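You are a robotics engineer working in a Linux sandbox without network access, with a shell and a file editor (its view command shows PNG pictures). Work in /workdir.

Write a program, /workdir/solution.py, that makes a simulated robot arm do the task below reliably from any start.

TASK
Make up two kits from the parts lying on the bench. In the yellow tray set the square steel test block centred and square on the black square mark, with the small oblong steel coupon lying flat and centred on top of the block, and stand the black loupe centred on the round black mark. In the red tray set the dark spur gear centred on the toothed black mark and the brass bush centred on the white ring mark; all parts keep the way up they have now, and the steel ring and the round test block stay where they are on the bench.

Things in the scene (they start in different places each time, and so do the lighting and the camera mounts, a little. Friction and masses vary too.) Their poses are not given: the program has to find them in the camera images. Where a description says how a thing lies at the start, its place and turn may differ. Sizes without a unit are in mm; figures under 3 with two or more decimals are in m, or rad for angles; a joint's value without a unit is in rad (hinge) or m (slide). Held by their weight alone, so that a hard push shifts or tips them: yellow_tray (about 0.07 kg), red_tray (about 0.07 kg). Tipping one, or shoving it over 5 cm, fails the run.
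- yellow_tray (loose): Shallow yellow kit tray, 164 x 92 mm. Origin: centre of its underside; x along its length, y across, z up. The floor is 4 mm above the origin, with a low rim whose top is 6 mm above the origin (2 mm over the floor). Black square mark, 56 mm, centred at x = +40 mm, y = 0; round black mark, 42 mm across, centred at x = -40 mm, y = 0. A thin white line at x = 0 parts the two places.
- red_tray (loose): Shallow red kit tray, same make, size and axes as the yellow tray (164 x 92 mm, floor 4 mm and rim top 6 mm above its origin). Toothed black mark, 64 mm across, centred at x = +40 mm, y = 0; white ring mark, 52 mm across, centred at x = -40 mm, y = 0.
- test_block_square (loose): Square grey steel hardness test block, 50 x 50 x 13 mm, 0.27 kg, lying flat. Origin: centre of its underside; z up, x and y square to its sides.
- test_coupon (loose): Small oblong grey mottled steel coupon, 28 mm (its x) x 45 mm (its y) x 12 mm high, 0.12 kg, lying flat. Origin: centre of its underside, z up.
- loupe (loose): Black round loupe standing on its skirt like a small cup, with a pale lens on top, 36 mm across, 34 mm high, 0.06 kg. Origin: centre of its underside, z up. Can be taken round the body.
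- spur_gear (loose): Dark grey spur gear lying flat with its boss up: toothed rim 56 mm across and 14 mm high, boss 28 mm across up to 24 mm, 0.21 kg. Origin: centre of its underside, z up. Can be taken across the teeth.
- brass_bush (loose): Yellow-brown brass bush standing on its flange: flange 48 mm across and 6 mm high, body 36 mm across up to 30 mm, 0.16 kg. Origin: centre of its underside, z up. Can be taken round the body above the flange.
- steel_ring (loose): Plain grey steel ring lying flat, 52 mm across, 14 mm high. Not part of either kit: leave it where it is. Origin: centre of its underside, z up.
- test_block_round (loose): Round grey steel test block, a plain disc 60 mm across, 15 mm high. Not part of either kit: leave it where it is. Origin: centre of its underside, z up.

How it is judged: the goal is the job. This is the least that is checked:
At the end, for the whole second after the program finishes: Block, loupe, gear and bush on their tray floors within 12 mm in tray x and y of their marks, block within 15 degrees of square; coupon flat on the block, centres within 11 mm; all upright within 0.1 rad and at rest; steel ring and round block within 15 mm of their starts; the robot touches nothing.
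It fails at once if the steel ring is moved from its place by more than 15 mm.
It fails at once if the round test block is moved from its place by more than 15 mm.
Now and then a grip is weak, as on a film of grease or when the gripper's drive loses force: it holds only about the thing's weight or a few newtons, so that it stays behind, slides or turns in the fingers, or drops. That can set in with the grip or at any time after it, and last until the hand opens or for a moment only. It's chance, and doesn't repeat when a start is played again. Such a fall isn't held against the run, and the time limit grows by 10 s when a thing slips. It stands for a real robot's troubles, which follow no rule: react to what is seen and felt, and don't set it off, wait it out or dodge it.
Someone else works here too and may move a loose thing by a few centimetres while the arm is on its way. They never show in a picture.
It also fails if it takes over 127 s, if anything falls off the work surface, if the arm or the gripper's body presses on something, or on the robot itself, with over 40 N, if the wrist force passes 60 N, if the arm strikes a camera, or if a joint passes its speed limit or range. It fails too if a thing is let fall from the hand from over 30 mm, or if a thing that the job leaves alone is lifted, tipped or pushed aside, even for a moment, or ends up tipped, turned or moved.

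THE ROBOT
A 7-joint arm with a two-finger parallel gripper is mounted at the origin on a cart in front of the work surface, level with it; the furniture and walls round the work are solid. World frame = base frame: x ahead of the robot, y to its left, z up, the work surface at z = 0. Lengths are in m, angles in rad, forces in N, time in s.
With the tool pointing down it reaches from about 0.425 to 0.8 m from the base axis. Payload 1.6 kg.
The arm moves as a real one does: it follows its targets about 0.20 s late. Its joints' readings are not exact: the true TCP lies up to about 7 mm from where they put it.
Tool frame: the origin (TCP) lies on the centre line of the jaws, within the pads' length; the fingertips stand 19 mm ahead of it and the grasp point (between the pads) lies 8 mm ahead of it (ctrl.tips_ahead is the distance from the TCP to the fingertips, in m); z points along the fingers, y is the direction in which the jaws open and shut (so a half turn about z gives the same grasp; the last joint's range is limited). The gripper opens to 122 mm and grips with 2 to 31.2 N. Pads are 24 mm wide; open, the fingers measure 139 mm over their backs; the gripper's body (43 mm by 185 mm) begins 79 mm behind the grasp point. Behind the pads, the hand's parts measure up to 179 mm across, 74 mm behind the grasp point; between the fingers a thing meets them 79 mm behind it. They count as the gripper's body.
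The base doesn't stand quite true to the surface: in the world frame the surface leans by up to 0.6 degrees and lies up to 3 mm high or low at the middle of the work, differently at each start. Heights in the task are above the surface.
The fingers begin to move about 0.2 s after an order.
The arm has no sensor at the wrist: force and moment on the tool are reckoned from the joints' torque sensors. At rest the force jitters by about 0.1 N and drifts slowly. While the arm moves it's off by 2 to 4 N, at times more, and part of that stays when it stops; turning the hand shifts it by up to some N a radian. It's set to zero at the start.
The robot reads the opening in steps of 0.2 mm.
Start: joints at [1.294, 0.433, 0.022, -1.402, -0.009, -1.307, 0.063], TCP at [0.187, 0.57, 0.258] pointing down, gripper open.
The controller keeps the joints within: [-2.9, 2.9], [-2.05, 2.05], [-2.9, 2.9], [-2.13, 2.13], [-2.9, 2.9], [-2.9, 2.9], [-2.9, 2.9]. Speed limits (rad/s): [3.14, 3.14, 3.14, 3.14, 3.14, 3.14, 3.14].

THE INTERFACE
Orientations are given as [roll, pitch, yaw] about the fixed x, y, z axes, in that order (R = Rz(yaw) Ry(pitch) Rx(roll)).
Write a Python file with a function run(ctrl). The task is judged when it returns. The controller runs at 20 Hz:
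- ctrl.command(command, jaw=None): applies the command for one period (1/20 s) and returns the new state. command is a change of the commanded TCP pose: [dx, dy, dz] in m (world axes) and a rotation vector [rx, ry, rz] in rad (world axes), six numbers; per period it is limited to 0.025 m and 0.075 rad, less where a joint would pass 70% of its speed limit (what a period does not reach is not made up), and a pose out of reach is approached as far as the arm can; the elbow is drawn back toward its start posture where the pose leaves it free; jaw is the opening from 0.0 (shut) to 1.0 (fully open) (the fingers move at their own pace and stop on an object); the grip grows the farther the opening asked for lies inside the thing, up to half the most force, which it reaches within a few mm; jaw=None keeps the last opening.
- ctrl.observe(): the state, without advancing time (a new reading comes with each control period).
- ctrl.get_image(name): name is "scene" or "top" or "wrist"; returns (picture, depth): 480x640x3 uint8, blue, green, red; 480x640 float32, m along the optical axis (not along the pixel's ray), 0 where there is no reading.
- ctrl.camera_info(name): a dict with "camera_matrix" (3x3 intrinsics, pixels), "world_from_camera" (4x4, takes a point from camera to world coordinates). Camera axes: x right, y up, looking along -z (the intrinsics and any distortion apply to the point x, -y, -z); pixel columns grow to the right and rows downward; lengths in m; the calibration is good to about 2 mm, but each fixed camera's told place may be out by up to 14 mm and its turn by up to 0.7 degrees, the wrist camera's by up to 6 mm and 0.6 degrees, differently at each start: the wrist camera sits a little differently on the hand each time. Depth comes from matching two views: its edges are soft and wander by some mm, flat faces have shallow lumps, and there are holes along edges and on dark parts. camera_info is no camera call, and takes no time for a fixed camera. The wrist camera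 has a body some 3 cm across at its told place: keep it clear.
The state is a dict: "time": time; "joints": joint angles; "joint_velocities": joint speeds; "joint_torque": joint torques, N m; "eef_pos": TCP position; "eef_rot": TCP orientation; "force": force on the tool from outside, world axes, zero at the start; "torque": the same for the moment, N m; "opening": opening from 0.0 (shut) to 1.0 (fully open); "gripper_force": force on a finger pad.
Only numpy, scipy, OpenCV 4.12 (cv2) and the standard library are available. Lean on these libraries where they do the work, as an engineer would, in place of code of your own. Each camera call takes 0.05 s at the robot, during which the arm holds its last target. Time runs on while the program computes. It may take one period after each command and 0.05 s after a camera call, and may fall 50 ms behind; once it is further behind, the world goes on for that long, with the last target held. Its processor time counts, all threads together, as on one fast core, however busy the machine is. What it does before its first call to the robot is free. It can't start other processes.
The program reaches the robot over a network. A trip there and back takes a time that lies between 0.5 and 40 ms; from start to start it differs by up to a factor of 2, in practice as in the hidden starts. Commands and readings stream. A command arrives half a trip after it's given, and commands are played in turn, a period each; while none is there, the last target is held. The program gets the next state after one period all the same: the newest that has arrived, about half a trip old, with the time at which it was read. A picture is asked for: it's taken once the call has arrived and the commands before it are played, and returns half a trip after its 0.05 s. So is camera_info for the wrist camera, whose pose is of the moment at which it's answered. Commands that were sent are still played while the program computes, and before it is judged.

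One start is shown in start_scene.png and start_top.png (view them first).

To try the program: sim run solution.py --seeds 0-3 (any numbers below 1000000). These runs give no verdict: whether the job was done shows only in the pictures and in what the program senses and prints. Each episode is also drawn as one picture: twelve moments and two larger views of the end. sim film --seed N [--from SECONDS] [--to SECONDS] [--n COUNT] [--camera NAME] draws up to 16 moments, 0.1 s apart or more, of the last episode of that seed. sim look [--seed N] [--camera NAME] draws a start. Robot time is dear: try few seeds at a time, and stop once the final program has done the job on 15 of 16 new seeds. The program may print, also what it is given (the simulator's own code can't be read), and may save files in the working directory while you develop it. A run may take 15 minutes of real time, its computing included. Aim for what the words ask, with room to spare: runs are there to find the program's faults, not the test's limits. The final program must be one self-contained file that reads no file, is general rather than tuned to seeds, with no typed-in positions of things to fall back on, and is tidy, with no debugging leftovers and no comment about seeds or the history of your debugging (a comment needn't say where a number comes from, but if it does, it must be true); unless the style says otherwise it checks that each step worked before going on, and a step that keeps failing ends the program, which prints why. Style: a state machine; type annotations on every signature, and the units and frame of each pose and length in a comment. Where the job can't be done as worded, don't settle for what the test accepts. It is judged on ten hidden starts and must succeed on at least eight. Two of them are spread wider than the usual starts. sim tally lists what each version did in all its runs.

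View /workdir/start_scene.png

View /workdir/start_top.png

```bash
cd /workdir; ls -la; sim --help; sim run --help; sim look --help; sim film --help; nproc; python3 -V
```

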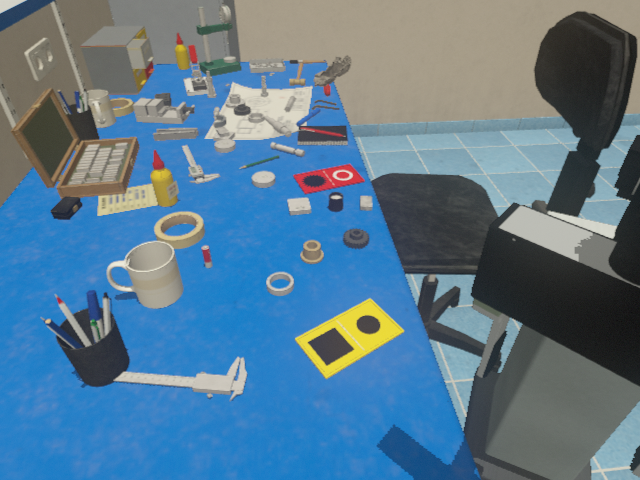

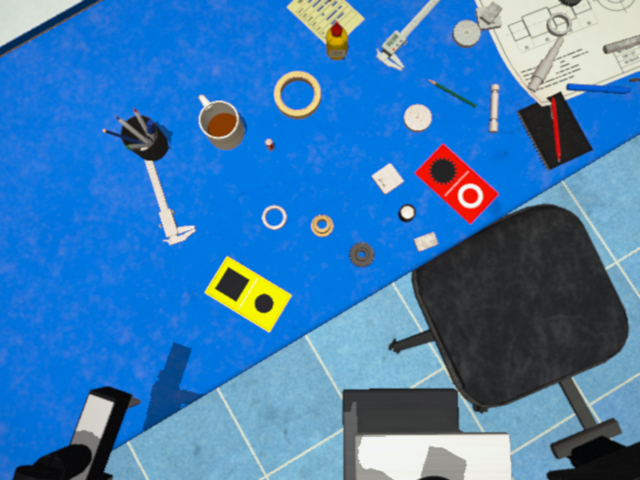

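```text
total 824
drwxr-xr-x  3 agent agent   4096 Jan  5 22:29 .
drwxr-xr-x 23 root  root    4096 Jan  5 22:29 ..
drwxr-xr-x  2 agent agent   4096 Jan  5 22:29 pics
-rw-r--r--  1 agent agent 425297 Jan  1  1970 start_scene.png
-rw-r--r--  1 agent agent 404468 Jan  1  1970 start_top.png
usage: sim [-h] {run,look,film,tally} ...

positional arguments:
  {run,look,film,tally}

options:
  -h, --help            show this help message and exit
usage: sim run [-h] [--seeds SEEDS] [--film] program

positional arguments:
  program

options:
  -h, --help     show this help message and exit
  --seeds SEEDS
  --film
usage: sim look [-h] [--seed SEED] [--camera CAMERA]

options:
  -h, --help       show this help message and exit
  --seed SEED
  --camera CAMERA
usage: sim film [-h] [--seed SEED] [--from START] [--to STOP] [--n N]
                [--camera CAMERA]

options:
  -h, --help       show this help message and exit
  --seed SEED
  --from START
  --to STOP
  --n N
  --camera CAMERA
4
Python 3.13.15
```

```bash
cd /workdir; mkdir -p data; cat > probe.py <<'E'
import numpy as np, pickle, time, os
def run(ctrl):
    d={'s':ctrl.observe()}
    print(d['s'], ctrl.tips_ahead, [a for a in dir(ctrl) if not a.startswith('_')])
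    for n in ['scene','top','wrist']:
        d[n]=(ctrl.get_image(n),ctrl.camera_info(n))
        print(n,d[n][1])
    d['top2']=ctrl.get_image('top')
    pickle.dump(d,open('data/start_%.5f.pkl'%d['top'][1]['world_from_camera'][0][3],'wb'))
E
sim run probe.py --seeds 0-5; ls -l data pics
```

```text
seed 0: ran (1.59 s)
  peaks (forces smoothed over 0.04 s; joint_speed as a share of its limit): {'wrist_N': 0.09, 'joint_speed': 0.0}
  printed:
    {'time': 0.0, 'joints': array([ 1.29368034,  0.43318368,  0.02580319, -1.4094528 , -0.00599314,
           -1.30367703,  0.06401441]), 'joint_velocities': array([-0.00182526, -0.00278459, -0.00123149, -0.00040947,  0.00142419,
            0.00145497,  0.00426712]), 'joint_torque': array([-2.45271591e-01, -2.59041350e+01, -1.07407502e+00,  7.79501527e+00,
           -4.02819278e-01, -1.87701520e-02,  5.14377928e-02]), 'eef_pos': array([0.18390864, 0.56907711, 0.25415038]), 'eef_rot': array([-3.13683907,  0.0048953 ,  1.25471838]), 'force': array([0., 0., 0.]), 'torque': array([-0.00155031, -0.0010028 , -0.00233191]), 'gripper_force': 0.0, 'opening': 1.0} 0.019 ['IKError', 'camera_info', 'command', 'get_image', 'observe', 'tips_ahead']
    scene {'camera_matrix': array([[440.63067776,   0.        , 322.02551703],
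           [  0.        , 440.63067776, 236.31251678],
           [  0.        ,   0.        ,   1.        ]]), 'world_from_camera': array([[-0.92729369,  0.22598833, -0.29842199,  0.29329987],
           [-0.37382916, -0.6004719 ,  0.70688419,  0.80572207],
           [-0.01944645,  0.76704809,  0.64129483,  0.59018444],
           [ 0.        ,  0.        ,  0.        ,  1.        ]])}
    top {'camera_matrix': array([[623.49194076,   0.        , 319.75175215],
           [  0.        , 623.49194076, 233.58095077],
           [  0.        ,   0.        ,   1.        ]]), 'world_from_camera': array([[-0.00307103,  0.98778911, -0.15576666,  0.38633416],
           [-0.99998722, -0.00365892, -0.00348761,  0.22387735],
           [-0.00401496,  0.15575395,  0.98778772,  1.34042974],
           [ 0.        ,  0.        ,  0.        ,  1.        ]])}
    wrist {'camera_matrix': array([[356.22798094,   0.        , 324.30170981],
           [  0.        , 356.22798094, 237.11713031],
           [  0.        ,   0.        ,   1.        ]]), 'world_from_camera': array([[ 0.95034662,  0.29470393,  0.09995448,  0.2060385 ],
           [-0.31115894,  0.90466745,  0.29113042,  0.64859523],
           [-0.00462829, -0.30777654,  0.95144741,  0.38625766],
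           [ 0.        ,  0.        ,  0.        ,  1.        ]])}
seed 1: ran (1.66 s)
  peaks (forces smoothed over 0.04 s; joint_speed as a share of its limit): {'wrist_N': 0.28, 'joint_speed': 0.0}
  printed:
    {'time': 0.0, 'joints': array([ 1.29838357,  0.43319679,  0.02562949, -1.40942703, -0.00405705,
           -1.3036416 ,  0.06350656]), 'joint_velocities': array([-0.00131874, -0.0023437 ,  0.00039751,  0.00144662, -0.00147035,
            0.00032137,  0.00638175]), 'joint_torque': array([-2.04264785e-01, -2.56942425e+01, -1.04108238e+00,  7.87306320e+00,
           -3.29057965e-01,  1.59844965e-02,  5.05551709e-02]), 'eef_pos': array([0.18079518, 0.57003261, 0.25409725]), 'eef_rot': array([-3.13504497,  0.00496348,  1.25926057]), 'force': array([0., 0., 0.]), 'torque': array([ 0.00230115, -0.00526493,  0.00155768]), 'gripper_force': 0.0, 'opening': 1.0} 0.019 ['IKError', 'camera_info', 'command', 'get_image', 'observe', 'tips_ahead']
    scene {'camera_matrix': array([[440.63067776,   0.        , 322.02551703],
           [  0.        , 440.63067776, 236.31251678],
           [  0.        ,   0.        ,   1.        ]]), 'world_from_camera': array([[-0.902328  ,  0.27809976, -0.32933979,  0.3176309 ],
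           [-0.43104779, -0.57965985,  0.69151447,  0.83003665],
           [ 0.00140495,  0.76593406,  0.64291761,  0.58085821],
           [ 0.        ,  0.        ,  0.        ,  1.        ]])}
    top {'camera_matrix': array([[623.49194076,   0.        , 319.75175215],
           [  0.        , 623.49194076, 233.58095077],
           [  0.        ,   0.        ,   1.        ]]), 'world_from_camera': array([[-1.88698992e-02,  9.92088016e-01, -1.24118067e-01,
             3.86974928e-01],
           [-9.99821861e-01, -1.87755018e-02,  1.93031899e-03,
             2.24393927e-01],
           [-4.15332650e-04,  1.24132382e-01,  9.92265579e-01,
             1.32829365e+00],
           [ 0.00000000e+00,  0.00000000e+00,  0.00000000e+00,
             1.00000000e+00]])}
    wrist {'camera_matrix': array([[356.22798094,   0.        , 324.30170981],
           [  0.        , 356.22798094, 237.11713031],
           [  0.        ,   0.        ,   1.        ]]), 'world_from_camera': array([[ 0.95182283,  0.28968881,  0.10056685,  0.20252596],
           [-0.30657304,  0.90623455,  0.29112182,  0.64965403],
           [-0.00680242, -0.30792748,  0.95138551,  0.38618851],
           [ 0.        ,  0.        ,  0.        ,  1.        ]])}
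seed 2: ran (1.59 s)
  peaks (forces smoothed over 0.04 s; joint_speed as a share of its limit): {'wrist_N': 0.08, 'joint_speed': 0.0}
  printed:
    {'time': 0.0, 'joints': array([ 1.29208251,  0.43318207,  0.02596392, -1.40945957, -0.00600659,
           -1.30417374,  0.06395022]), 'joint_velocities': array([-0.00126784, -0.00185619, -0.00026247,  0.00015636, -0.00056396,
            0.00337971,  0.00321727]), 'joint_torque': array([-4.76275925e-02, -2.59555070e+01, -1.02646236e+00,  7.79221674e+00,
           -3.91780658e-01, -2.67893143e-01, -8.95869464e-03]), 'eef_pos': array([0.18470775, 0.56867631, 0.25414404]), 'eef_rot': array([-3.13681636,  0.00539761,  1.25333695]), 'force': array([0., 0., 0.]), 'torque': array([ 0.00057954,  0.00302348, -0.0016467 ]), 'gripper_force': 0.0, 'opening': 1.0} 0.019 ['IKError', 'camera_info', 'command', 'get_image', 'observe', 'tips_ahead']
    scene {'camera_matrix': array([[440.63067776,   0.        , 322.02551703],
           [  0.        , 440.63067776, 236.31251678],
           [  0.        ,   0.        ,   1.        ]]), 'world_from_camera': array([[-0.90915978,  0.26678177, -0.31977489,  0.28493579],
           [-0.41641874, -0.59139804,  0.69053877,  0.81107627],
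           [-0.00489109,  0.76097033,  0.64876824,  0.58786549],
           [ 0.        ,  0.        ,  0.        ,  1.        ]])}
    top {'camera_matrix': array([[623.49194076,   0.        , 319.75175215],
           [  0.        , 623.49194076, 233.58095077],
           [  0.        ,   0.        ,   1.        ]]), 'world_from_camera': array([[-0.03035813,  0.98705556, -0.15747921,  0.36686966],
           [-0.99940392, -0.03256587, -0.01145731,  0.20285235],
           [-0.01643745,  0.15703752,  0.98745584,  1.36361056],
           [ 0.        ,  0.        ,  0.        ,  1.        ]])}
    wrist {'camera_matrix': array([[356.22798094,   0.        , 324.30170981],
           [  0.        , 356.22798094, 237.11713031],
           [  0.        ,   0.        ,   1.        ]]), 'world_from_camera': array([[ 0.94990957,  0.2959099 ,  0.10054419,  0.20699034],
           [-0.31249025,  0.9040992 ,  0.29146952,  0.64821619],
           [-0.00465321, -0.30828877,  0.95128144,  0.38621005],
           [ 0.        ,  0.        ,  0.        ,  1.        ]])}
seed 3: ran (1.64 s)
  peaks (forces smoothed over 0.04 s; joint_speed as a share of its limit): {'wrist_N': 1.3, 'joint_speed': 0.01}
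  printed:
    {'time': 0.0, 'joints': array([ 1.29013178,  0.44246084,  0.02580663, -1.4028114 , -0.00384697,
           -1.303934  ,  0.06180901]), 'joint_velocities': array([ 0.00036527, -0.00595548,  0.00330804,  0.00592192,  0.00574672,
           -0.02008834, -0.00140483]), 'joint_torque': array([ 1.78198648e-01, -1.74842298e+01, -8.91353295e-01,  9.93760394e+00,
           -3.68104289e-01,  1.27042154e-02,  6.22128943e-02]), 'eef_pos': array([0.18614811, 0.57144986, 0.25110423]), 'eef_rot': array([-3.13472282,  0.00791441,  1.25274207]), 'force': array([0., 0., 0.]), 'torque': array([-0.00153152, -0.00212909, -0.00325574]), 'gripper_force': 0.0, 'opening': 1.0} 0.019 ['IKError', 'camera_info', 'command', 'get_image', 'observe', 'tips_ahead']
    scene {'camera_matrix': array([[440.63067776,   0.        , 322.02551703],
           [  0.        , 440.63067776, 236.31251678],
           [  0.        ,   0.        ,   1.        ]]), 'world_from_camera': array([[-0.90249975,  0.27837531, -0.32863563,  0.29229412],
           [-0.43063956, -0.57153873,  0.69849342,  0.82693536],
           [ 0.00661533,  0.77191364,  0.63569298,  0.58626393],
           [ 0.        ,  0.        ,  0.        ,  1.        ]])}
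    top {'camera_matrix': array([[623.49194076,   0.        , 319.75175215],
           [  0.        , 623.49194076, 233.58095077],
           [  0.        ,   0.        ,   1.        ]]), 'world_from_camera': array([[-1.20678926e-02,  9.88737730e-01, -1.49171270e-01,
             3.70131354e-01],
           [-9.99922835e-01, -1.23726265e-02, -1.11496834e-03,
             2.08485754e-01],
           [-2.94805167e-03,  1.49146303e-01,  9.88810745e-01,
             1.35348429e+00],
           [ 0.00000000e+00,  0.00000000e+00,  0.00000000e+00,
             1.00000000e+00]])}
    wrist {'camera_matrix': array([[356.22798094,   0.        , 324.30170981],
           [  0.        , 356.22798094, 237.11713031],
           [  0.        ,   0.        ,   1.        ]]), 'world_from_camera': array([[ 0.94978604,  0.29547135,  0.10297166,  0.20864158],
           [-0.31282413,  0.90391642,  0.2916782 ,  0.65140729],
           [-0.00689522, -0.30924391,  0.95095776,  0.38367933],
           [ 0.        ,  0.        ,  0.        ,  1.        ]])}
seed 4: ran (1.66 s)
  peaks (forces smoothed over 0.04 s; joint_speed as a share of its limit): {'wrist_N': 0.23, 'joint_speed': 0.0}
  printed:
    {'time': 0.0, 'joints': array([ 1.29833552,  0.43317229,  0.02563827, -1.40942424, -0.00398187,
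           -1.30366654,  0.0633986 ]), 'joint_velocities': array([-0.00169313, -0.00268556,  0.00066942,  0.00078565,  0.00365027,
            0.00149623,  0.00511044]), 'joint_torque': array([-3.19456777e-01, -2.57555745e+01, -1.10372814e+00,  7.81475380e+00,
           -3.91795450e-01,  7.27233804e-02, -1.81551584e-02]), 'eef_pos': array([0.18079619, 0.57002319, 0.25411032]), 'eef_rot': array([-3.13496893,  0.00496528,  1.2593088 ]), 'force': array([0., 0., 0.]), 'torque': array([ 0.00604727, -0.0043434 ,  0.00649408]), 'gripper_force': 0.0, 'opening': 1.0} 0.019 ['IKError', 'camera_info', 'command', 'get_image', 'observe', 'tips_ahead']
    scene {'camera_matrix': array([[440.63067776,   0.        , 322.02551703],
           [  0.        , 440.63067776, 236.31251678],
           [  0.        ,   0.        ,   1.        ]]), 'world_from_camera': array([[-0.90866232,  0.28052875, -0.30925137,  0.30734958],
           [-0.41720876, -0.58090556,  0.69891744,  0.83808881],
           [ 0.0164206 ,  0.76410232,  0.64488605,  0.61145188],
           [ 0.        ,  0.        ,  0.        ,  1.        ]])}
    top {'camera_matrix': array([[623.49194076,   0.        , 319.75175215],
           [  0.        , 623.49194076, 233.58095077],
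           [  0.        ,   0.        ,   1.        ]]), 'world_from_camera': array([[-0.03785022,  0.9876445 , -0.15207138,  0.38757639],
           [-0.99927236, -0.03669282,  0.01041107,  0.22304379],
           [ 0.0047025 ,  0.15235479,  0.98831468,  1.3240165 ],
           [ 0.        ,  0.        ,  0.        ,  1.        ]])}
    wrist {'camera_matrix': array([[356.22798094,   0.        , 324.30170981],
           [  0.        , 356.22798094, 237.11713031],
           [  0.        ,   0.        ,   1.        ]]), 'world_from_camera': array([[ 0.95186681,  0.289567  ,  0.10050136,  0.20252875],
           [-0.30643701,  0.90627456,  0.29114048,  0.64965311],
           [-0.00677715, -0.3079243 ,  0.95138672,  0.38619227],
           [ 0.        ,  0.        ,  0.        ,  1.        ]])}
seed 5: ran (1.6 s)
  peaks (forces smoothed over 0.04 s; joint_speed as a share of its limit): {'wrist_N': 2.39, 'joint_speed': 0.02}
  printed:
    {'time': 0.0, 'joints': array([ 1.2959961 ,  0.44311308,  0.02604314, -1.41063433, -0.00544681,
           -1.3036165 ,  0.06316228]), 'joint_velocities': array([ 0.00341341, -0.0186539 , -0.00058575,  0.01679906, -0.00372586,
            0.00184077,  0.00350798]), 'joint_torque': array([ -0.04664053, -17.64899136,  -1.08080639,   7.78834714,
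            -0.42470471,  -0.0524676 ,   0.07421081]), 'eef_pos': array([0.18233638, 0.56959777, 0.2477322 ]), 'eef_rot': array([-3.13665555,  0.01597011,  1.25796856]), 'force': array([0., 0., 0.]), 'torque': array([-0.00051106,  0.00136796,  0.00219285]), 'gripper_force': 0.0, 'opening': 1.0} 0.019 ['IKError', 'camera_info', 'command', 'get_image', 'observe', 'tips_ahead']
    scene {'camera_matrix': array([[440.63067776,   0.        , 322.02551703],
           [  0.        , 440.63067776, 236.31251678],
           [  0.        ,   0.        ,   1.        ]]), 'world_from_camera': array([[-0.90045818,  0.25997762, -0.34869286,  0.30402477],
           [-0.43483987, -0.55552662,  0.70873441,  0.83669496],
           [-0.00945308,  0.78981125,  0.61327712,  0.58664849],
           [ 0.        ,  0.        ,  0.        ,  1.        ]])}
    top {'camera_matrix': array([[623.49194076,   0.        , 319.75175215],
           [  0.        , 623.49194076, 233.58095077],
           [  0.        ,   0.        ,   1.        ]]), 'world_from_camera': array([[-0.02507185,  0.9859867 , -0.16492914,  0.35699806],
           [-0.99965675, -0.02598205, -0.00336334,  0.20783105],
           [-0.00760141,  0.1647882 ,  0.98629968,  1.35144492],
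           [ 0.        ,  0.        ,  0.        ,  1.        ]])}
    wrist {'camera_matrix': array([[356.22798094,   0.        , 324.30170981],
           [  0.        , 356.22798094, 237.11713031],
           [  0.        ,   0.        ,   1.        ]]), 'world_from_camera': array([[ 0.95150829,  0.29080647,  0.10031741,  0.20460793],
           [-0.30759766,  0.90361387,  0.29810343,  0.6507428 ],
           [-0.0039578 , -0.31450528,  0.94924747,  0.38119156],
           [ 0.        ,  0.        ,  0.        ,  1.        ]])}
6 run
data:
total 50424
-rw-r--r-- 1 agent agent 8603681 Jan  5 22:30 start_0.35700.pkl
-rw-r--r-- 1 agent agent 8603681 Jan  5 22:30 start_0.36687.pkl
-rw-r--r-- 1 agent agent 8603681 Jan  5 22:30 start_0.37013.pkl
-rw-r--r-- 1 agent agent 8603681 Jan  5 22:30 start_0.38633.pkl
-rw-r--r-- 1 agent agent 8603681 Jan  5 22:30 start_0.38697.pkl
-rw-r--r-- 1 agent agent 8603681 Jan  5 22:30 start_0.38758.pkl

pics:
total 0
```

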